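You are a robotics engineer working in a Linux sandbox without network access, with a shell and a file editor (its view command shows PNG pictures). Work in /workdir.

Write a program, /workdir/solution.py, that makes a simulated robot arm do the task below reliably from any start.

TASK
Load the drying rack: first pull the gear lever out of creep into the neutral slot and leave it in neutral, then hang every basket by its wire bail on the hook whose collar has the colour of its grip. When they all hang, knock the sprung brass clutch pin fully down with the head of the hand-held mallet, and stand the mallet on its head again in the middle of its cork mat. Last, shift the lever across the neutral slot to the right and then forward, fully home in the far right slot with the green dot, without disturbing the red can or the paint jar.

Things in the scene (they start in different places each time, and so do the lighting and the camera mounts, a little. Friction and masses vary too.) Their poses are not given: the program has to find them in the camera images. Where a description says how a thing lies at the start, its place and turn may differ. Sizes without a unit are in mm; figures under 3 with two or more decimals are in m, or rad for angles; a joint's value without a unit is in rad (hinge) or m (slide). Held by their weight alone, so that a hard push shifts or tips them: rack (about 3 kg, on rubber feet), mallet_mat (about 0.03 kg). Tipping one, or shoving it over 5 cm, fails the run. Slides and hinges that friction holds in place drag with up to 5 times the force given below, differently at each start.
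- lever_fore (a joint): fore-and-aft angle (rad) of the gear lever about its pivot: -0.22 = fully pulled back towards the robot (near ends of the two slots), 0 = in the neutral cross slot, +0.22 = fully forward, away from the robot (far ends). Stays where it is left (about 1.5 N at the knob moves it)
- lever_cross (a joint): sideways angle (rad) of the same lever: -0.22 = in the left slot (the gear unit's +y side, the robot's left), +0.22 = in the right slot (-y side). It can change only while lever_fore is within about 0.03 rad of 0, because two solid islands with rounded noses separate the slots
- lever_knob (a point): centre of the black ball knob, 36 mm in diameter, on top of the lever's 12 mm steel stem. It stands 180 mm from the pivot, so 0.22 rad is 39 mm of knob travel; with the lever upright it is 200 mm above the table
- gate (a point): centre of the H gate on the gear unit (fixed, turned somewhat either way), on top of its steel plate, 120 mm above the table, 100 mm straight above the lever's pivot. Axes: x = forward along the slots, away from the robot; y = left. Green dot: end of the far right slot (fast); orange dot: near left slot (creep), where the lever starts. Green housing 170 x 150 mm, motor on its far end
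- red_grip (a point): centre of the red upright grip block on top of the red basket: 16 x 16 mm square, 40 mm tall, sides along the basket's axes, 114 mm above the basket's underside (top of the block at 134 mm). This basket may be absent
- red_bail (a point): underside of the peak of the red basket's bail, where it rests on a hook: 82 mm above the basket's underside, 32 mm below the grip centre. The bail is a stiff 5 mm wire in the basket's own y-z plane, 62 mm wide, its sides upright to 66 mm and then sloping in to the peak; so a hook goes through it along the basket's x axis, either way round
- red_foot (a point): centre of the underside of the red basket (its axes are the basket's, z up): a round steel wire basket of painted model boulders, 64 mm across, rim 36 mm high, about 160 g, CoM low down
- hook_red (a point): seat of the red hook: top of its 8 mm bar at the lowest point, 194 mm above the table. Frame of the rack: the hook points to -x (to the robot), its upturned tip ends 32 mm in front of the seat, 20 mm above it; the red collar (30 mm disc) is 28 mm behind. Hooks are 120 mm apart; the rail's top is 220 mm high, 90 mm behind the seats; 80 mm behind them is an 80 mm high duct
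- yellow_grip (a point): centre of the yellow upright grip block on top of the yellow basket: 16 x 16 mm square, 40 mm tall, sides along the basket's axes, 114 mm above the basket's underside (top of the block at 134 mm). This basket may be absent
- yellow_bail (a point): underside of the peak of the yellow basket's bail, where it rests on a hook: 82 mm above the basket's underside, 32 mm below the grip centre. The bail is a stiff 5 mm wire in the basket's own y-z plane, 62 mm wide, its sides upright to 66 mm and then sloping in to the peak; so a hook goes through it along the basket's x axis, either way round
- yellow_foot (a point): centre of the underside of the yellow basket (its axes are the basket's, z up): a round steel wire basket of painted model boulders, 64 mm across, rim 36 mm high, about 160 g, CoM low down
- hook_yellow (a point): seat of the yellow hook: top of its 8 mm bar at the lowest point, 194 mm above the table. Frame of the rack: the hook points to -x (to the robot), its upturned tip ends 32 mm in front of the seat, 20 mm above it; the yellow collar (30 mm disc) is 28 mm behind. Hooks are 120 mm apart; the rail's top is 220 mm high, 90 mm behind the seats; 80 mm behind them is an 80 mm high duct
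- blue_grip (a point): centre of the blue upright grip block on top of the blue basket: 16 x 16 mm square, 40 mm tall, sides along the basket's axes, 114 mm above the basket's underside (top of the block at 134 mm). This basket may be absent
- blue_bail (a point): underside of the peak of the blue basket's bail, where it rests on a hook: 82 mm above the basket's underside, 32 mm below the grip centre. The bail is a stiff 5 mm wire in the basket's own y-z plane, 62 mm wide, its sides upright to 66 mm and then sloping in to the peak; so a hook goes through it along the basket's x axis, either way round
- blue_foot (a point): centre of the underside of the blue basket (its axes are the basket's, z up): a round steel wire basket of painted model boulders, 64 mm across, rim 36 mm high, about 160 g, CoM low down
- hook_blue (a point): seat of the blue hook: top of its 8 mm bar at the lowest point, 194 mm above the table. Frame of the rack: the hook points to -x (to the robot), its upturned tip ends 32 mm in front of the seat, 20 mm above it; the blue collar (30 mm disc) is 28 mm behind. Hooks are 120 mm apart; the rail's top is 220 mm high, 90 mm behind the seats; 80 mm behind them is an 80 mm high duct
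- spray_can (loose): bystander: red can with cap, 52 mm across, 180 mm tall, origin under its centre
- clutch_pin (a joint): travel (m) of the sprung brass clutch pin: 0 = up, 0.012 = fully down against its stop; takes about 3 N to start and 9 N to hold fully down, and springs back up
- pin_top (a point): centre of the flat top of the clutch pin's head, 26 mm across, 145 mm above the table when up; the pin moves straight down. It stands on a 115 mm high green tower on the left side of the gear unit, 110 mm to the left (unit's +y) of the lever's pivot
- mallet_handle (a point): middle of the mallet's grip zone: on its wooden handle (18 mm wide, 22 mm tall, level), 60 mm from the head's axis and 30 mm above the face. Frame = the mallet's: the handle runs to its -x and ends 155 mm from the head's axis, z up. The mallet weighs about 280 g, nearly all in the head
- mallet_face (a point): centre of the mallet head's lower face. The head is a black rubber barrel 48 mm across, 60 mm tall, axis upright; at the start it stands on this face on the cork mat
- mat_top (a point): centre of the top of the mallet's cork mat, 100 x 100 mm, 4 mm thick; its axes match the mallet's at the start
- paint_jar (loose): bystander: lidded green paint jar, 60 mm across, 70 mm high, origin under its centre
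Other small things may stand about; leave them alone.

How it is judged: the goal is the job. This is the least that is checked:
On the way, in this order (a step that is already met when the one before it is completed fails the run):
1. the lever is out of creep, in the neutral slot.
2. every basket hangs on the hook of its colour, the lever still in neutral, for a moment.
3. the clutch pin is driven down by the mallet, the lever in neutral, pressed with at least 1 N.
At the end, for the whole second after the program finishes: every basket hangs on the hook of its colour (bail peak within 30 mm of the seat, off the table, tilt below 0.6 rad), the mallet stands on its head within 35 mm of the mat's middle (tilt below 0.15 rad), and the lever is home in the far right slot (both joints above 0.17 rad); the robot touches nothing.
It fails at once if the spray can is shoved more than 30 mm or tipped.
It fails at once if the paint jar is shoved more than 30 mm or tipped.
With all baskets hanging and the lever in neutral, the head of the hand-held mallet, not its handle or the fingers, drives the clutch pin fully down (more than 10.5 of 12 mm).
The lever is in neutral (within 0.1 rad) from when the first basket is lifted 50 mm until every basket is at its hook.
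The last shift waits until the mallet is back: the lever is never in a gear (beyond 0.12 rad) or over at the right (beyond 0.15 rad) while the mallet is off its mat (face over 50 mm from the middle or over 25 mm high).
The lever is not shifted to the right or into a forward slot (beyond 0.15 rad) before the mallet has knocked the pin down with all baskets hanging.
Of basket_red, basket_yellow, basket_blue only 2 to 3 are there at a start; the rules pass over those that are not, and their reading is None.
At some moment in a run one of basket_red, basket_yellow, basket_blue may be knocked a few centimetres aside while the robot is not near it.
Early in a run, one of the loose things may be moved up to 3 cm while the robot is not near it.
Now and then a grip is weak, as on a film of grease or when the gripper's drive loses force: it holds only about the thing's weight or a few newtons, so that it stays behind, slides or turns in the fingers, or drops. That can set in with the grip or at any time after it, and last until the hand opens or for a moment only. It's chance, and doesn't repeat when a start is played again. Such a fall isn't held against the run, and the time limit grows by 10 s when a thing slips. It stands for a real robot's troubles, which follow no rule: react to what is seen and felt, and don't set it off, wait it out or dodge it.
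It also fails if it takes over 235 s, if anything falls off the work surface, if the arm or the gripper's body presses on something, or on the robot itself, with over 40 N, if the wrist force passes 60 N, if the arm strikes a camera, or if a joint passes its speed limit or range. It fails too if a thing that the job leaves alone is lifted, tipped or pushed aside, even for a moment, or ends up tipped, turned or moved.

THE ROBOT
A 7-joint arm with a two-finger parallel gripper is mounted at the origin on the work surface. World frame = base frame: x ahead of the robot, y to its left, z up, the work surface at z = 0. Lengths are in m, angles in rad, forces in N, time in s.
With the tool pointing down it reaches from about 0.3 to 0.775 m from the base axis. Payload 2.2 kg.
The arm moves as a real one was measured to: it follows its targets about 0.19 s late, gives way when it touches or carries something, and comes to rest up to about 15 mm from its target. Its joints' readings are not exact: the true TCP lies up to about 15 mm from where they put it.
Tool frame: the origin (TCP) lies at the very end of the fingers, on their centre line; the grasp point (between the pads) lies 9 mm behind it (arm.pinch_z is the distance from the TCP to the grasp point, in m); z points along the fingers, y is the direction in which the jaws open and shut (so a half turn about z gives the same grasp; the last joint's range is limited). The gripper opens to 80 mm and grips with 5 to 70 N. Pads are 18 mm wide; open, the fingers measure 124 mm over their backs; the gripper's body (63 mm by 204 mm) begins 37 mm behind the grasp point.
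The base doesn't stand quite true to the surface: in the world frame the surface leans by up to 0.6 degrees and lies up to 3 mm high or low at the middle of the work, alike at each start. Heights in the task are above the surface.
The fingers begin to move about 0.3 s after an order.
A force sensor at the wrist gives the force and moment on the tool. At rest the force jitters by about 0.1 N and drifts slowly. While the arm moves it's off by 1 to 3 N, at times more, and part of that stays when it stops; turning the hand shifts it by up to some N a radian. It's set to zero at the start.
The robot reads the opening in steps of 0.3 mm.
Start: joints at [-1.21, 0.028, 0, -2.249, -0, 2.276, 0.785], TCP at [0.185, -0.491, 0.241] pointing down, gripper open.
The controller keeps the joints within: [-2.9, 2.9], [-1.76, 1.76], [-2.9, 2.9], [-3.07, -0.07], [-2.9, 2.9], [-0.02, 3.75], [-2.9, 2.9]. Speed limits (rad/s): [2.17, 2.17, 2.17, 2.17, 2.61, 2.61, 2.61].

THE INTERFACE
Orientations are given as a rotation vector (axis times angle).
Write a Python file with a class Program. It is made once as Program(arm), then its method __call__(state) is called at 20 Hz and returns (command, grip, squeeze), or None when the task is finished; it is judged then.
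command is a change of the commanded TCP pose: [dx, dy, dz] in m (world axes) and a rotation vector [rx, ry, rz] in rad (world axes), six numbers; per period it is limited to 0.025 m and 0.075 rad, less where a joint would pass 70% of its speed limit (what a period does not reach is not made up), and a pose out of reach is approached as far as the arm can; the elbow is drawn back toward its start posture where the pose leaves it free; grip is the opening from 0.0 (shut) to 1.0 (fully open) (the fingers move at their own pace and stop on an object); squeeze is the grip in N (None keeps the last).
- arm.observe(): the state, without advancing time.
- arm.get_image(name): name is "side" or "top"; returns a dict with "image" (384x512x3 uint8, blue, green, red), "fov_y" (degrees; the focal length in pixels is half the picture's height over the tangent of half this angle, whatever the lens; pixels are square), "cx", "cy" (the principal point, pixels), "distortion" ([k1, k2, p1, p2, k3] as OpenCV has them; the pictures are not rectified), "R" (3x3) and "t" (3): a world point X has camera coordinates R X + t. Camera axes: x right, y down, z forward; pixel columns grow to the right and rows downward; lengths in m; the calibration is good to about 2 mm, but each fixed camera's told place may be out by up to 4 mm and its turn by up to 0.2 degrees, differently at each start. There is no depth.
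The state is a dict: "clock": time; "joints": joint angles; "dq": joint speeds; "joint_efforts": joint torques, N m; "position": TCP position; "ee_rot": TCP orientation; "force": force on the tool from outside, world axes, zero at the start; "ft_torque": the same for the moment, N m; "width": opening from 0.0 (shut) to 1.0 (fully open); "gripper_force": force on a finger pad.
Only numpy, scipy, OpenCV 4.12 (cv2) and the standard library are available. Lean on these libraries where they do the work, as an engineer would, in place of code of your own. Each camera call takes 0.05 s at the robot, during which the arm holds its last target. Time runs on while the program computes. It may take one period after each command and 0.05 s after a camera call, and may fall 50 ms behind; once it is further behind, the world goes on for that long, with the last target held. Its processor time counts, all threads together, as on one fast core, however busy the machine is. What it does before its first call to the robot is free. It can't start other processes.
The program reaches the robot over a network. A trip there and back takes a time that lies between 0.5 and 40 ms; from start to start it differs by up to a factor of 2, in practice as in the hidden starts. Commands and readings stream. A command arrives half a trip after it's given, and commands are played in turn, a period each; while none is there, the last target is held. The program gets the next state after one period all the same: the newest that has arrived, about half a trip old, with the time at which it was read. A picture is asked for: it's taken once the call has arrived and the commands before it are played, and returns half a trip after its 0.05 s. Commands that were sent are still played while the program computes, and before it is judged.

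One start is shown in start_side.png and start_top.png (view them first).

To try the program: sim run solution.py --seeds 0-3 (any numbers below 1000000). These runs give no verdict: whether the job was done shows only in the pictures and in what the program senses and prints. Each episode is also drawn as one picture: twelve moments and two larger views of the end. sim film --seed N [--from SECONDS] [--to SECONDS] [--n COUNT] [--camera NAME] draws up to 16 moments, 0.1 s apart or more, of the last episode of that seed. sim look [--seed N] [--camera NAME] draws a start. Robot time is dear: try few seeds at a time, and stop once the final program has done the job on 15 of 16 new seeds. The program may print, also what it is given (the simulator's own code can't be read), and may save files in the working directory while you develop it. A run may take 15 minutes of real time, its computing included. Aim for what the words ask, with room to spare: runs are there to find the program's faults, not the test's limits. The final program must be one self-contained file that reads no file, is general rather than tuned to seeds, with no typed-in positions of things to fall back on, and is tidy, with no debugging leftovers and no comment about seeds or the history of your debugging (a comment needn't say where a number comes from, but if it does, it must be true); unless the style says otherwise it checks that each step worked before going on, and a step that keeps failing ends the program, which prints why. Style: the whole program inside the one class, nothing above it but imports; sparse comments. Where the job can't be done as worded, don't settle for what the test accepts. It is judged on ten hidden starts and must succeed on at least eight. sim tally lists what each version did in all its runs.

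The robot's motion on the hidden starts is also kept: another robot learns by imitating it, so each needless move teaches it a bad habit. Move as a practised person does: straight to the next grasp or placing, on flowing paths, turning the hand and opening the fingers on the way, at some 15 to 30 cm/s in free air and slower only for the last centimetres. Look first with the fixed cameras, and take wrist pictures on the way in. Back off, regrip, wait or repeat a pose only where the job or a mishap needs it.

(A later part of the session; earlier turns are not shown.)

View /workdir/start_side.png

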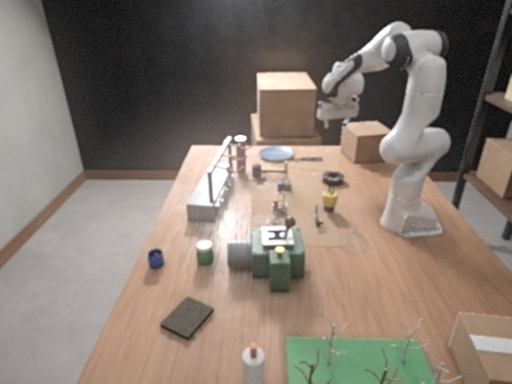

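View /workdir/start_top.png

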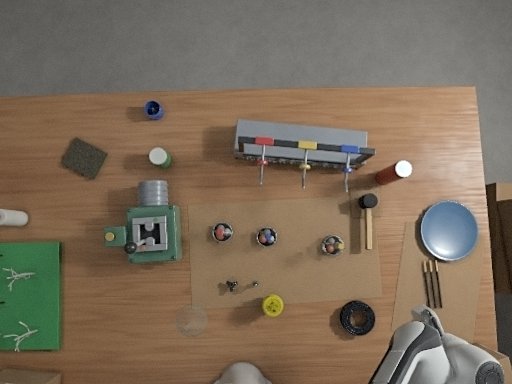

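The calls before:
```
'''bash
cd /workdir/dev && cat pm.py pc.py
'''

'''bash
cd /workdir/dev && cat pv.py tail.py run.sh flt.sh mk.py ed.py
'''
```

```text
    # Moving

    @staticmethod
    def _attitude(pose):
        return Rotation.from_euler("ZYX", np.asarray(pose)[..., 3:])

    def _sense(self, state):
        first, self.state = self.state is None, state
        self.clock, self.width = state["clock"], state["width"] * .08
        self.links = self._frames(state["joints"] + self.errors[:7])
        point = self.links[-1][:3] @ (0, 0, -self.arm.pinch_z, 1)
        if self.eye is not None:
            ray = self._as_seen(point, self.errors) - self.eye
            point = self.eye + ray * (point[2] - self.eye[2]) / ray[2]
        turn = Rotation.from_matrix(self.links[-1][:3, :3] * (1, -1, -1))
        self.pose = np.r_[point, turn.as_euler("ZYX")]
        told = Rotation.from_rotvec(state["ee_rot"])
        shift = state["position"] - told.apply((0, 0, self.arm.pinch_z)) - point
        self.twist = turn.inv() * told
        if first:
            self.target, self.shift, self.force = self.pose.copy(), shift, state["force"]
            self.sent = state["position"].copy(), told
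        self.shift = self.shift + .3 * (shift - self.shift)
        self.force = self.force + .6 * (state["force"] - self.force)

    def _command(self):
        """Step towards the target, trimmed by how far the arm is from where its lag would put it."""
        self.history = self.history[-20:] + [np.r_[self.clock, self.target]]
        times, *tracks = np.transpose(self.history)
        past = np.array([np.interp(self.clock - np.array([.2, .3, .4]), times, track) for track in tracks]).T
        due, speed = past.mean(0), self._span(past[0] - past[2]) / .2
        error = self._difference(due, self.pose)
        if self.held == "knob":
            error[2] = .001 * (self.force[2] - self.unloaded[2])
        error /= 1 + (speed / .15) ** 2
        limit = np.repeat((.025, .06), 3)
        error = error.clip(-limit, limit)
        self.trim, self.lead = self.trim + .1 * error, .5 * self.lead + .25 * error
        if np.linalg.norm(self.force) < 4 and self.held != "knob":
            self.easy_trim = self.trim
        extra = self.trim + self.lead
        turn = Rotation.from_rotvec(extra[3:]) * self._attitude(self.target) * self.twist
        move = self.target[:3] + extra[:3] + self.shift + turn.apply((0, 0, self.arm.pinch_z)) - self.sent[0]
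        spin = (turn * self.sent[1].inv()).as_rotvec()
        move, spin = (v * min(1, most / (np.linalg.norm(v) + 1e-12)) for v, most in ((move, .02), (spin, .06)))
        self.sent = self.sent[0] + move, Rotation.from_rotvec(spin) * self.sent[1]
        return np.r_[move, spin]

    @staticmethod
    def _span(change):
        return np.hypot(np.linalg.norm(change[..., :3], axis=-1), .27 * np.linalg.norm(change[..., 3:], axis=-1))

    @staticmethod
    def _moved(pose, by):
        return pose + np.r_[by, np.zeros(len(pose) - 3)]

    def _curve(self, poses, step):
        """Evenly spaced poses along a polyline with rounded corners."""
        corners = [poses[0]]
        for pose in poses[1:-1]:
            if min(self._span(pose - corners[-1]), self._span(pose - poses[-1])) > .002:
                corners.append(pose)
        corners.append(poses[-1])
        line, t = [corners[0]], np.linspace(0, 1, 12)[:, None]
        for before, corner, after in zip(corners, corners[1:], corners[2:]):
            a, b = ((end - corner) * min(.5, .09 / self._span(end - corner)) for end in (before, after))
            line.extend(corner + a * (1 - t) ** 2 + b * t ** 2)
        line = np.array(line + [corners[-1]])
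        along = np.r_[0, np.cumsum(self._span(np.diff(line, axis=0)))]
        marks = np.linspace(0, along[-1], int(along[-1] / step) + 3)
        return np.array([np.interp(marks, along, track) for track in line.T]).T, marks

    def _follow(self, poses, speed=FAST, creep=0, until=None, most=14):
        """Glide through the poses, easing in before the last `creep` metres. True if `until` cut it short."""
        curve, along = self._curve([self.target, *poses], .002)
        step = max(along[1], 1e-6)
        bend = np.pad(self._span(np.diff(curve, 2, axis=0)), 1) / step ** 2
        limit = np.minimum(np.minimum(speed, .06 + 4 * (along[::-1] - creep).clip(0)) ** 2, 1.2 / (bend + 1e-6))
        limit[[0, -1]] = 0
        pace = np.sqrt((limit + 1.6 * abs(along - along[:, None])).min(1)) + 1e-4
        times = np.r_[0, np.cumsum(2 * step / (pace[1:] + pace[:-1]))]
        t, path = 0, interp1d(times, curve, axis=0, bounds_error=False, fill_value=curve[-1])
        while t < times[-1]:
            t += .05 / np.clip(self._joint_load(path(t + .05)) / .45, 1, 5)
            self.target = path(t)
            yield from self._tick(most if t > .6 else 36)
            if until and until():
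                return True
        return False

    def _difference(self, pose, other):
        return np.r_[pose[:3] - other[:3], (self._attitude(pose) * self._attitude(other).inv()).as_rotvec()]

    def _joint_load(self, pose):
        """Share of its speed limit that the busiest joint needs for the step from the target to this pose."""
        joints = self.state["joints"]
        for change in (self._difference(self.target, self.pose), self._difference(pose, self.target)):
            frames = np.array(self._frames(joints))
            axes = frames[1:8, :3, 2]
            step = np.linalg.lstsq(np.c_[np.cross(axes, frames[8, :3, 3] - frames[1:8, :3, 3]), axes].T, change)[0]
            joints = joints + step
        return abs(step / .05 / np.repeat((2.17, 2.61), (4, 3))).max()

    def _relax(self):
        self.target, self.trim, self.history = self.pose.copy(), self.easy_trim, []

    def _tick(self, most):
        yield
        if self.held and self.width < .008:
            raise self.Mishap("it slipped out of the fingers")
        if np.linalg.norm(self.force) > most:
            raise self.Mishap("the hand ran into something")

    def _wait(self, done, seconds, most=36):
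        end = self.clock + seconds
        while not done():
            if self.clock > end:
                return False
            yield from self._tick(most)
        return True

    def _settle(self, within):
        return (yield from self._wait(lambda: np.linalg.norm((self.target - self.pose)[:3]) < within
                                      and abs(self.state["dq"]).max() < .25, 2, 10))

    def _grip(self, name, size, squeeze):
        if not (yield from self._settle(.006)):
            raise self.Mishap("the hand does not get there")
        self.opening, self.squeeze, self.unloaded = 0, squeeze, self.force
        yield
        self._look(name)
        widths = []

        def shut():
            widths.append(self.width)
            return len(widths) > 5 and np.ptp(widths[-2:]) < .0004 and self.width < size + .008

        yield from self._wait(shut, 1.5)
        self.log("grip", name, self.width * 1e3, (self.pose - self.target) * 1e3, self.force, self.state["gripper_force"])  #D
        if not -.005 < self.width - size < .008:
            raise self.Mishap("the fingers missed it")
        self.held = name
        self._digest()

    def _release(self, opening, way_out):
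        name, self.held, self.opening, self.way_out = self.held, None, opening, way_out
        yield
        self._look(name)
        yield from self._wait(lambda: self.width > opening - .012, 1.5)
        self._digest()

    # Keeping clear

    def _obstacles(self, without=None, baskets=None):
        """The scene as balls: x, y, z, radius."""
        def rod(a, b, radius):
            count = int(np.linalg.norm(np.subtract(a, b)) / max(radius, .008)) + 1
            return np.linspace((*a, radius), (*b, radius), count)

        rack = [rod((.09, -.19, .212), (.09, .19, .212), .014), rod((.1, -.19, .06), (.1, .19, .06), .028)]
        rack += [rod((.09, y, .08), (.09, y, .2), .014) for y in (-.18, .18)]
        for y in self.hooks.values():
            rack += [rod((-.028, y, .21), (0, y, .19), .004), rod((0, y, .19), (.08, y, .21), .004),
                     [(.034, y, .198, .014)]]
        gear = [rod((-.06, y, .075), (.065, y, .075), .032) for y in (-.05, .05)]
        gear += [rod((-.035, y, .1), (.035, y, .1), .024) for y in (-.035, 0, .035)]
        gear += [[(.13, 0, .05, .06), (0, .11, .085, .045), (0, .11, .135, .015), (*self._knob(*self.lever), .02)],
                 rod((0, 0, .02), self._knob(*self.lever), .01)]
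        things = {"rack": (self.rack, rack), "gear": (self.gear, gear),
                  "can": (self.can, [rod((0, 0, .02), (0, 0, .165), .031)]),
                  "mallet": (self.mallet, [[(0, 0, .04, .03)], rod((-.15, 0, .034), (-.03, 0, .034), .014)])}
        basket = [[(0, 0, .02, .037), (0, .025, .062, .012), (0, -.025, .062, .012)],
                  rod((0, 0, .085), (0, 0, .126), .011)]
        things.update({colour: (place, basket) for colour, place in (baskets or self.baskets).items()})
        things = [(place, np.vstack(balls)) for name, (place, balls) in things.items() if name != without]
        return np.vstack([np.c_[self._at(place, balls[:, :3]), balls[:, 3]] for place, balls in things])

    def _clearance(self, poses, balls, load=None):
        return self._gaps(poses, balls, load).min(0, initial=1)

    def _gaps(self, poses, balls, load):
        """Gap at each pose between each nearby ball and the hand with its load (prisms, hold)."""
        poses = np.asarray(poses)
        near = np.linalg.norm(balls[:, None, :3] - poses[:, :3], axis=-1).min(1) < .28
        balls, turn = balls[near], self._attitude(poses)
        bodies = [(self.HAND, turn, 0)]
        if load:
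            bodies.append((load[0], turn * self._attitude(load[1]).inv(), load[1][:3]))
        gap = 1
        for prisms, turn, offset in bodies:
            local = np.float32((balls[:, :3] - poses[:, None, :3]) @ turn.as_matrix() + offset).T.copy()
            for centre, half, corner in prisms:
                x, y, z = (abs(c - m) - h for c, m, h in zip(local, centre, half))
                flat = np.sqrt(np.maximum(x + corner, 0) ** 2 + np.maximum(y + corner, 0) ** 2) - corner
                distance = np.sqrt(np.maximum(flat, 0) ** 2 + np.maximum(z, 0) ** 2)
                distance += np.minimum(np.maximum(np.maximum(x, y), z), 0)
                gap = np.minimum(gap, distance - balls[:, 3:])
        return gap

    def _route(self, way_in, balls, load=None, floor=.16):
        """A short, clear way from the last exit to this entry; either end may swing higher or off the rack."""
        ends = [self.target, *self.way_out][-1], way_in[0]
        away = self._at((0, 0, 0, self.rack[3]), (-1, 0, 0))
        swings = list(itertools.product(((0, 0), (.04, .04), (.04, 0), (.08, .05), (.08, 0), (.12, .02)),
                                        (0, .04, .08, .12, .17)))

        def build(choice):
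            out, back = (self._moved(end, off * away + (0, 0, rise)) for end, ((off, rise), _) in zip(ends, choice))
            over = [self._moved(p, (0, 0, max(floor + more - p[2], 0))) for p, (_, more) in zip((out, back), choice)]
            route = np.array([self.target, *self.way_out, out, *over, back, *way_in])
            return self._span(np.diff(route, axis=0)).sum() + sum(c[0][0] for c in choice), choice, route

        def crowding(route):
            curve, along = self._curve(route, .016)
            gaps, wanted = self._gaps(curve, balls, load), .024
            for gap, gone in ((gaps[:, :1], along), (gaps[:, -1:], along[::-1])):
                wanted = np.minimum(wanted, np.minimum(gap - .004, .008) + .15 * (gone - .04).clip(0))
            return 20 * (wanted - gaps).max(0, initial=0).sum()

        tried = {}

        def improve(best, end):
            options = (build([*best[1][:end], swing, *best[1][end + 1:]]) for swing in swings)
            for length, choice, route in sorted(options, key=lambda option: option[0]):
                if length < best[0]:
                    if route.tobytes() not in tried:
                        tried[route.tobytes()] = length + crowding(route)
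                    best = min(best, (tried[route.tobytes()], choice, route), key=lambda option: option[0])
            return best

        _, choice, route = min((functools.reduce(improve, order, (np.inf, [swings[0]] * 2, None))
                                for order in ((0, 1, 0), (1, 0, 1))), key=lambda option: option[0])
        self.log("route", len(tried), choice, self._clearance(self._curve(route, .014)[0], balls, load).min() * 1e3, crowding(route) * 50)  #D
        self.way_out = []
        return list(route[1:])

    # Calibrating the joints against the top camera

    def _as_seen(self, point, errors):
        return point + errors[7:10] + np.cross(errors[10:13], point - self.eye)

    def _marks(self, state, errors):
        """Frames of the wrist's cap and label, where the top camera would place them."""
        joints = state["joints"] + errors[:7] - errors[13] * state["dq"]
        cap, label = self._frames([*joints[:6], np.pi / 4])[-1], self._frames(joints)[-1]
        for frame, mark in ((cap, self.CAP), (label, self.LABEL)):
            frame[:3, 3] = self._as_seen(frame[:3] @ (*mark, 1), errors)
        cap[:3, :3] = cap[:3, :3] @ Rotation.from_euler("y", self.CAP_SLANT).as_matrix()
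        return cap, label

    def _see_cap(self, cam, frame):
        """Centre pixel and apparent distance of the dark, slightly oval cap on top of the wrist."""
        turn = np.linspace(0, 2 * np.pi, 60, endpoint=False)
        rays, radii = np.c_[np.cos(turn), np.sin(turn)], np.arange(.014, .05, .0002)
        oval = .0009 * np.cos(2 * turn) + .0005 * np.cos(3 * turn)
        circle = np.array([0, 0, self.CAP_RADIUS])
        for skip in (30, 85):
            points = rays[:, None] * radii[:, None] + circle[:2]
            grey = self._sample(cam, points @ frame[:3, :2].T + frame[:3, 3]).mean(2)
            level = .6 * np.median(grey[:, :40]) + .4 * np.median(grey.max(1))
            slope = gaussian_filter1d(grey, 4, axis=1, order=1)
            first = (grey[:, skip:] > level).argmax(1) + skip
            slope[abs(np.arange(len(radii)) - first[:, None]) > 10] = 0
            rim = points[np.arange(len(turn)), slope.argmax(1)]
            fit = least_squares(lambda c: np.hypot(*(rim - c[:2]).T) - c[2] - oval, circle,
                                loss="cauchy", f_scale=.0006)
            circle = fit.x
        if np.mean(abs(fit.fun) < .001) < .65 or abs(circle[2] - self.CAP_RADIUS) > .001:
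            return np.full(3, np.nan)
        return np.r_[self._project(cam, frame[:3] @ (*circle[:2], 0, 1)),
                     np.linalg.norm(frame[:3, 3] - self.eye) * self.CAP_RADIUS / circle[2]]

    def _see_label(self, cam, frame):
        """Centre pixel of the small dark rectangle above the gripper's body."""
        span = np.arange(-.024, .024, .0005)
        points = (self._grid(span, span, (0,)) @ frame[:3, :3].T + frame[:3, 3]).reshape(len(span), -1, 3)
        grey = self._sample(cam, points).mean(2)
        _, labels, stats, _ = cv2.connectedComponentsWithStats(np.uint8(grey < .68 * np.percentile(grey, 70)))
        for i, (left, top, width, height, area) in enumerate(stats):
            whole = min(left, top) > 0 and max(left + width, top + height) < len(span)
            if whole and 12 < width < 23 and 36 < height < 47 and area > .7 * width * height:
                return self._project(cam, points[labels == i].mean(0))
        return np.full(2, np.nan)

    def _calibrate(self, cam, state):
        """One Kalman update of the errors from the wrist's marks."""
        def expect(errors):
            cap, label = (frame[:3, 3] for frame in self._marks(state, errors))
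            return np.r_[self._project(cam, cap), np.linalg.norm(cap - self.eye), self._project(cam, label)]

        cap, label = self._marks(state, self.errors)
        expected = expect(self.errors)
        miss = np.r_[self._see_cap(cam, cap), self._see_label(cam, label)] - expected
        slope = np.array([expect(self.errors + step) - expected for step in 1e-5 * np.eye(14)]).T / 1e-5
        noise = np.diag(np.array([.25, .25, .007, .2, .2]) * (1 + abs(state["dq"]).max())) ** 2
        spread = slope @ self.doubt @ slope.T + noise
        use = miss ** 2 < 25 * np.diag(spread)
        gain = self.doubt @ slope[use].T @ np.linalg.inv(spread[np.ix_(use, use)])
        self.errors = self.errors + gain @ miss[use]
        self.doubt = self.doubt - gain @ slope[use] @ self.doubt
        self.log("cal", miss)  #D
```

```text
    # Geometry

    @staticmethod
    def _at(place, points):
        c, s = np.cos(place[3]), np.sin(place[3])
        return np.asarray(points, float) @ np.array([[c, s, 0], [-s, c, 0], [0, 0, 1]]) + place[:3]

    def _within(self, place, points):
        return self._at((0, 0, 0, -place[3]), points - place[:3])

    @staticmethod
    def _wrap(angle, period=2 * np.pi):
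        return (angle + period / 2) % period - period / 2

    @staticmethod
    def _grid(*axes):
        return np.array(list(itertools.product(*axes)))

    @staticmethod
    def _knob(fore, cross):
        stem = np.stack([np.tan(fore), -np.tan(cross), np.ones_like(fore)], -1)
        return .18 * stem / np.linalg.norm(stem, axis=-1, keepdims=True) + (0, 0, .02)

    def _frames(self, joints):
        frames = [self.base]
        for (a, d, sa), q in zip(self.LINKS, [*joints, -np.pi / 4]):
            ca, c, s = 1 - abs(sa), np.cos(q), np.sin(q)
            frames.append(frames[-1] @ np.array([[c, -s, 0, a], [s * ca, c * ca, -sa, -d * sa],
                                                 [s * sa, c * sa, ca, d * ca], [0, 0, 0, 1]]))
        return frames

    # Pictures

    def _picture(self, name="top"):
        cam = dict(self.arm.get_image(name))
        cam["image"] = cam["image"].astype(np.float32)
        cam["f"] = len(cam["image"]) / 2 / np.tan(np.radians(cam["fov_y"]) / 2)
        cam["R"], cam["t"] = cam["R"] @ self.surface[:3, :3], cam["R"] @ self.surface[:3, 3] + cam["t"]
        cam["eye"] = -cam["R"].T @ cam["t"]
        return cam

    @staticmethod
    def _project(cam, points):
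        p = np.asarray(points) @ cam["R"].T + cam["t"]
        x, y = p[..., 0] / p[..., 2], p[..., 1] / p[..., 2]
        k1, k2, p1, p2, k3 = cam["distortion"]
        r = x * x + y * y
        k = 1 + r * (k1 + r * (k2 + r * k3)) + 2 * (p1 * y + p2 * x)
        return np.stack([x * k + p2 * r, y * k + p1 * r], -1) * cam["f"] + (cam["cx"], cam["cy"])

    def _sample(self, cam, points):
        pixels = self._project(cam, points).astype(np.float32)
        return cv2.remap(cam["image"], pixels, None, cv2.INTER_LINEAR, borderMode=cv2.BORDER_REPLICATE)

    def _hsv(self, cam, points):
        return cv2.split(cv2.cvtColor(self._sample(cam, points) / 255, cv2.COLOR_BGR2HSV))

    def _search(self, cam, height, feature, template, size, count, yaws=(0,), anywhere=False):
        """Best places for a flat template in a feature map of the plane at this height."""
        step = .004
        xs, ys = np.arange(.15, .95, step), np.arange(-.6, .6, step)
        plane = np.stack(np.meshgrid(xs, ys, [height], indexing="ij"), -1)[:, :, 0]
        seen = feature(*self._hsv(cam, plane))
        n = round(size / step)
        u, v = np.mgrid[-n:n + 1, -n:n + 1] * step
        scores = np.array([cv2.filter2D(np.float32(seen), -1, np.float32(
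            template(u * np.cos(a) + v * np.sin(a), v * np.cos(a) - u * np.sin(a)))) for a in yaws])
        best = cv2.GaussianBlur(scores.max(0), (3, 3), 0)
        i, j = np.nonzero((best == maximum_filter(best, 11)) & (best > 1))
        spots = (np.array([xs[i[k]], ys[j[k]], 0, yaws[scores[:, i[k], j[k]].argmax()]])
                 for k in np.argsort(-best[i, j]))
        return list(itertools.islice(spots if anywhere else filter(self._on_free_table, spots), count))

    def _on_free_table(self, spot):
        return not any(np.all(abs(self._within(place, spot[:3])[:2] - middle) < half)
                       for place, middle, half in self.footprints)

    def _outlines(self, cam, place, shapes):
        points = self._at(place, np.vstack([p for p, _ in shapes]))
        ends = np.cumsum([0] + [len(p) for p, _ in shapes])
        pixels, scale = self._project(cam, points), cam["f"] / (points @ cam["R"][2] + cam["t"][2])
        return [(pixels[a:b], r * scale[a]) for a, b, (_, r) in zip(ends, ends[1:], shapes)]

    def _patch(self, cam, place, shapes):
        mask = np.zeros(cam["image"].shape[:2], np.uint8)
        for corners, radius in self._outlines(cam, place, shapes):
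            hull = cv2.convexHull(np.int32(corners.round()))
            cv2.fillConvexPoly(mask, hull, 1)
            cv2.polylines(mask, [hull], True, 1, int(2 * radius + 5))
        if place[2] + np.max(shapes[-1][0], 0)[2] < .15:
            for y in self.hooks.values():
                bar = self._at(self.rack, [(-.028, y, .21), (0, y, .19), (.032, y, .2),
                                           (.032, y - .013, .2), (.032, y + .013, .2)])
                cv2.polylines(mask, [np.int32(self._project(cam, bar) * 16)], False, 0, 2, shift=4)
        columns, rows = cv2.findNonZero(mask)[:, 0].T
        return np.c_[columns, rows].astype(float), cam["image"][rows, columns]

    def _render(self, cam, place, shapes, pixels):
        """Share of each pixel taken by the background and by each ball, rod or convex solid in turn."""
        layers, free = [], np.ones(len(pixels))
        for corners, radius in self._outlines(cam, place, shapes)[::-1]:
            if len(corners) > 2:
                hull = corners[cv2.convexHull(np.float32(corners), returnPoints=False)[:, 0]]
                edges = np.diff(hull, axis=0, append=hull[:1])
                normals = edges[:, ::-1] * (1, -1) / np.hypot(*edges.T)[:, None]
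                distance = (normals @ pixels.T - (normals * hull).sum(1)[:, None]).max(0)
            else:
                d, rod = pixels - corners[0], corners[-1] - corners[0]
                if len(corners) == 2:
                    d -= np.outer(np.clip(d @ rod / (rod @ rod + 1e-9), 0, 1), rod)
                distance = np.sqrt(d[:, 0] ** 2 + d[:, 1] ** 2)
            layers.append(free * expit((radius - distance) / .3))
            free = free - layers[-1]
        return np.array([free] + layers[::-1]).T

    def _fit(self, cam, model, start, free, steps=8):
        """Refine a place and any joint values after it; gives them, the layers' colours and the match."""
        pixels, seen = self._patch(cam, start, model(*start[4:]))
        unit = np.diag([.001] * 3 + [.02] * (len(start) - 3))[list(free)]

        def paint(change):
            state = start + (change - 1) @ unit
            layers = self._render(cam, state, model(*state[4:]), pixels)
            colours = np.linalg.solve(layers.T @ layers + .1 * np.eye(layers.shape[1]),
                                      layers.T @ seen + .1 * seen.mean(0))
            return state, colours, (layers @ colours - seen).ravel()

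        found = least_squares(lambda x: paint(x)[2], np.ones(len(free)), max_nfev=steps, ftol=2e-3)
        state, colours, error = paint(found.x)
        return state, colours, 1 - error.var() / seen.var(0).mean()

    # Finding things

    def _rack_shapes(self, hooks=(-.12, 0, .12)):
        rail = [(self._grid((.082, .098), (y - .045, y + .045), (.205, .22)), 0) for y in hooks]
        return rail + [(self._grid((.08, .1), (y - .025, y + .025), (.223,)), 0) for y in hooks]

    def _gear_shapes(self, fore, cross):
        knob = self._knob(fore, cross)
        return [(self._grid((-.022, .022), (.09, .13), (.115,)), 0),
                (self._grid((-.05, .05), (-.05, .05), (.114, .12)), 0),
                (self._grid((-.03, .03), (-.03, .029), (.12,)), 0),
                ([(.022, 0, .118), (.034, 0, .118)], .0135), ([(-.022, 0, .118), (-.034, 0, .118)], .0135),
                ([(.041, -.02, .12)], .006), ([(-.041, .02, .12)], .006), ([(0, .11, .143)], .0135),
                ([knob * (.56, .56, 0) + (0, 0, .118), knob], .006), ([knob], .018)]

    def _basket_shapes(self):
        body = [([(0, 0, .003)], .036), ([(0, 0, .035)], .0327), ([(0, 0, .029)], .0284)]
        boulders = [([(0, .0168, .025)], .0073), ([(.0119, .0068, .025)], .0107),
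                    ([(-.0124, .0042, .025)], .0114), ([(.0024, -.0151, .025)], .0117)]
        bail = [([(0, y, .066), (0, 0, .085)], .0023) for y in (.031, -.031)]
        grip = [(self._grid((-.008, .008), (-.008, .008), (.094, .134)), 0)]
        return body + boulders + bail + grip

    def _head_shapes(self):
        return [([(0, 0, .008), (0, 0, .06)], .024), ([(0, 0, .063)], .0235)]

    def _painted(self, colour, h, s, v, vivid=.27):
        hue, spread, bright = {"red": (350, 20, .3), "yellow": (55, 16, .45), "blue": (224, 29, .25)}[colour]
        return (abs(self._wrap(h - hue, 360)) < spread) & (s > vivid) & (v > bright)

    def _plates(self, cam, colour):
        return self._search(cam, .223, functools.partial(self._painted, colour),
                            lambda u, v: np.where(np.hypot(u * 1.4, v) < .028, 1, -1), .036, 5, anywhere=True)

    def _find_rack(self, cam):
        def misfit(plates):
            a, b, c = sorted(plates, key=lambda p: p[1])
            return np.linalg.norm(a + c - 2 * b) + abs(np.linalg.norm(a - c) - .24)

        plates = min(itertools.product(*[self._plates(cam, c) for c in self.PAINT]), key=misfit, default=None)
        if plates is None or misfit(plates) > .04:
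            raise self.Failed("the rack is not in sight")
        order = np.argsort([p[1] for p in plates])
        along = plates[order[2]] - plates[order[0]]
        place = np.r_[np.mean(plates, 0)[:3], np.arctan2(-along[0], along[1])]
        place[:3] = self._at(place, (-.09, 0, 0))
        place = self._fit(cam, self._rack_shapes, place, (0, 1, 3))[0]
        return place, {list(self.PAINT)[k]: y for k, y in zip(order, (-.12, 0, .12))}

    def _find_gear(self, cam):
        def template(u, v):
            plate = (abs(u) < .05) & (abs(v) < .05)
            green = (abs(u) < .083) & (abs(v + .005) < .077) | (abs(u) < .03) & (abs(v - .1) < .033)
            return np.where(plate, -1.5, np.where(green, 1, -.2))

        spots = self._search(cam, .11, lambda h, s, v: (abs(h - 135) < 45) & (s > .14), template, .14, 1,
                             np.arange(-.9, .91, .1))
        for spot in spots:
            state, _, match = self._fit(cam, self._gear_shapes, np.r_[spot, -.22, -.22], (0, 1, 3))
            state, _, match = self._fit(cam, self._gear_shapes, state, (0, 1, 3, 4, 5))
            if match > .55:
                return state[:4], state[4:]
        raise self.Failed("the gear unit is not in sight")

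    def _find_can(self, cam):
        def rate(spot):
            body = self._sample(cam, self._at(spot, [[(0, 0, z) for z in np.linspace(0, .06, 5)]]))[0]
            return np.mean((body[:, 2] - 2 * body[:, 1] + body[:, 0]) / (body.sum(1) + 30))

        spots = self._search(cam, .18, lambda h, s, v: (s < .2) & (v > .4),
                             lambda u, v: np.where(np.hypot(u, v) < .027, 1, -.5), .04, 16)
        return max(spots, key=rate, default=None)

    def _edges(self, cam, places, points, normals):
        """Strength of the colour steps across straight edges, for a thing tried at each place."""
        inner, outer = (self._sample(cam, [self._at(p, points + k * normals).reshape(-1, 3) for p in places])
                        for k in (-.002, .002))
        step = ((inner - outer) / (inner + outer + 20)).reshape(len(places), *points.shape)
        return np.sqrt(np.linalg.norm(np.median(step, 2), axis=-1))

    def _find_mallet(self, cam, spots=None):
        spots = spots or self._search(
            cam, .055, lambda h, s, v: np.clip((.6 - v) * 4, 0, 1) * np.clip((.45 - s) * 5, 0, 1),
            lambda u, v: np.where(np.hypot(u, v) < .026, 1, -.6), .04, 6)
        sides = np.array([self._grid(np.linspace(a, a + .055, 12), (y,), (.045,))
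                          for y in (-.009, .009) for a in (-.15, -.088)])
        grey = cv2.transform(cam["image"], np.full((3, 3), 1 / 3))
        unshaded = dict(cam, image=200 * cam["image"] / (grey + 10) + .15 * grey)

        def handle(places):
            strength = self._edges(cam, places, sides, np.sign(sides) * (0, 1, 0)).mean(1)
            return strength.max(), places[strength.argmax()]

        found = []
        for spot in spots:
            head, _, match = self._fit(unshaded, self._head_shapes, spot, (0, 1))
            strength, place = handle([head + (0, 0, 0, a) for a in np.arange(-1.6, 1.6, .02)])
            rubber, wood = (np.median(self._sample(cam, self._at(place, points)), (0, 1)) for points in
                            ([self._grid(*[(-.01, 0, .01)] * 2, (.064,))], sides * (1, .3, 1)))
            if np.ptp(rubber) < .35 * rubber.max() and rubber.max() < .7 * wood.max() and wood[2] > 1.2 * wood[0]:
                found.append((strength * match, place))
        score, place = max(found, key=lambda f: f[0], default=(0, None))
        self.dbg = np.sort([f[0] for f in found])[::-1]
        if score < .12:
            return None
        return handle([np.r_[self._at(place, (0, y, 0)), place[3] + y / .09 + a]
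                       for y in np.arange(-.004, .0041, .001) for a in (-.01, 0, .01)])[1]

    def _find_mat(self, cam, *likely):
        run = np.linspace(-.045, .045, 16)
        sides = np.array([self._grid(*xy, (.004,)) for k in (-.05, .05) for xy in (((k,), run), (run, (k,)))])
        shifts = self._grid(*[np.arange(-.033, .034, .003)] * 2, (0,))
        places = likely[0] + np.c_[shifts, np.zeros(len(shifts))]
        strength = self._edges(cam, places, sides, np.sign(sides) * (abs(sides) > .049))
        astray = np.min([((places - place)[:, :2] ** 2).sum(1) for place in likely], 0)
        return places[np.argmax(np.tanh(strength / .17).mean(1) - 300 * astray)]

    def _rate_basket(self, cam, place, patch):
        """Correlation of the picture with a basket at this place, and the colour of its grip."""
        pixels, seen = patch
        layers = self._render(cam, place, self._basket_shapes(), pixels)
        ground = layers[:, 0] @ seen / layers[:, 0].sum()
        tints = [ground, .8 * ground, (125, 137, 152), (26, 32, 41), (92, 106, 128), (129, 132, 138),
                 (85, 110, 160), (155, 165, 168), (100, 105, 115), (150, 150, 155)]
        weights = 1 - layers[:, :3] @ (.7, .8, .9)

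        def pattern(colours):
            vivid = 4 * colours - 3 * colours.mean(1, keepdims=True)
            vivid = (vivid - weights @ vivid / weights.sum()) * np.sqrt(weights)[:, None]
            return vivid.ravel() / (np.linalg.norm(vivid) + 1e-6)

        seen = pattern(seen)
        rated = [(pattern(layers @ np.array(tints + [paint])) @ seen, colour) for colour, paint in self.PAINT.items()]
        return max(rated)

    def _fit_basket(self, cam, spot, turns=14):
        def best(places):
            return max(((self._rate_basket(cam, p, patch)[0], p) for p in places), key=lambda rated: rated[0])

        patch = self._patch(cam, spot, self._basket_shapes())
        spins = np.outer(np.arange(turns) * 2 * np.pi / turns, (0, 0, 0, 1))
        match, place = best(spot + spins)
        if match > .1 and turns > 2:
            place = best([self._moved(place, by) for by in self._grid(*[(-.005, 0, .005)] * 2, (0,))])[1]
            match, place = best(place + spins)
        if match > .25:
            place = self._fit(cam, self._basket_shapes, place, (0, 1, 3))[0]
        match, colour = self._rate_basket(cam, place, patch)
        grip = self._hsv(cam, self._at(place, [self._grid(*[(-.005, 0, .005)] * 2, (.134,))]))
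        beside = self._hsv(cam, self._at(place, [self._grid(*[(-.022, 0, .022)] * 2, (.134,))]))
        h, s, _ = self._contents(cam, place)
        flaws = (not self._painted(colour, *grip, .15).any(), not .05 < np.mean(s < .25) < .92,
                 np.mean((abs(h - 170) < 90) & (s > .3)) > .35, self._painted(colour, *beside).sum() > 3)
        self.dbg = self._painted(colour, *grip, .15).sum(), np.mean((abs(h - 170) < 90) & (s > .3))
        return match - .2 * sum(flaws), colour, place

    def _contents(self, cam, basket):
        return self._hsv(cam, self._at(basket, [self._grid(*[np.linspace(-.022, .022, 9)] * 2, (.03,))]))

    def _basket_spots(self, cam):
        def busy(h, s, v):
            contrast = cv2.morphologyEx(np.log(v + .1), cv2.MORPH_GRADIENT, np.ones((3, 3)))
            return np.clip(contrast * 3, 0, 1) + ((s < .27) | (abs(h - 27) > 20))

        spots = self._search(cam, .03, busy, lambda u, v: np.where(np.hypot(u, v) < .036, 1, -.6), .048, 14)
        return [s for s in spots if all(np.linalg.norm((s - p)[:2]) > .04 for p in (self.mallet, self.can))]


import pickle,time
np.set_printoptions(precision=2,suppress=True,linewidth=200)
Base=Program
class Program(Base):
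    def __init__(s,arm):
        super().__init__(arm);s.L=[];s.pics=[]
    def log(s,*a): print('%.2f'%getattr(s,'clock',0),*[round(float(x),2) if isinstance(x,(float,np.floating)) else x for x in a])
    def _picture(s,name='top'):
        c=super()._picture(name);s.pics.append((getattr(s,'clock',0),name,dict(c,image=c['image'].astype(np.uint8))));return c
    def __call__(s,st):
        r=super().__call__(st);s.L.append(np.r_[s.clock,s.target,s.pose,st['force'],st['ft_torque'],s.width,st['gripper_force'],s.trim,st['joints']])
        if s.held and s.width>.008 and st['gripper_force']<.6*s.squeeze: s.W=getattr(s,'W',[])+[round(st['gripper_force'],1)]
        elif getattr(s,'W',0): s.log('WEAK',len(s.W),s.W[:8]);s.W=[]
        if r is None:
            fn='/workdir/data/g_%d.pkl'%time.time_ns();pickle.dump(dict(L=np.array(s.L),pics=s.pics,**{k:getattr(s,k,None) for k in('rack','gear','mat','hooks','baskets')}),open(fn,'wb'));print(fn)
        return r
cd /workdir; sim run dev/dbg.py --seeds $1 | awk '/^seed/{s=$2; sub(":","",s)} /pkl/{system("mv "$1" data/sr"s".pkl");next} {print}' | tee -a dev/runs.log
grep -vE " cal | see (red red|blue blue|yellow yellow) 0\.[6-9]|route 1 .* 0.0$|printed:|route .* [0-2]\.[0-9]*$|over pin|grasp \[|STEP shifting to n|drawn| in \[" | awk '/see lever/{n++; if(1) next} {print}'
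import sys,re
parts=sys.argv[1:] or ['pj.py']
s=''.join(open('/workdir/dev/'+p).read() for p in ['p0.py']+parts+['pm.py','pv.py','pc.py']).rstrip()+'\n'
if parts==['pj.py']: open('/workdir/solution.py','w').write(''.join(l for l in s.splitlines(True) if not l.rstrip().endswith('#D') and 'self.dbg' not in l))
open('/workdir/dev/dbg.py','w').write(s+open('/workdir/dev/tail.py').read())
class F:
    def __init__(s,n): s.n=n;s.t=open(n).read()
    def r(s,a,b):
        assert a in s.t,a
        s.t=s.t.replace(a,b);open(s.n,'w').write(s.t)
    def fn(s,name,new):
        import re
        a=s.t.index("    def %s("%name);m=re.search(r"\n(    def |    @|    # )",s.t[a:]);b=a+m.start()+1 if m else len(s.t)
        s.t=s.t[:a]+(new.strip('\n')+'\n\n' if new else '')+s.t[b:];open(s.n,'w').write(s.t)
J,M,V,H,C=map(F,['pj.py','pm.py','pv.py','p0.py','pc.py'])
```

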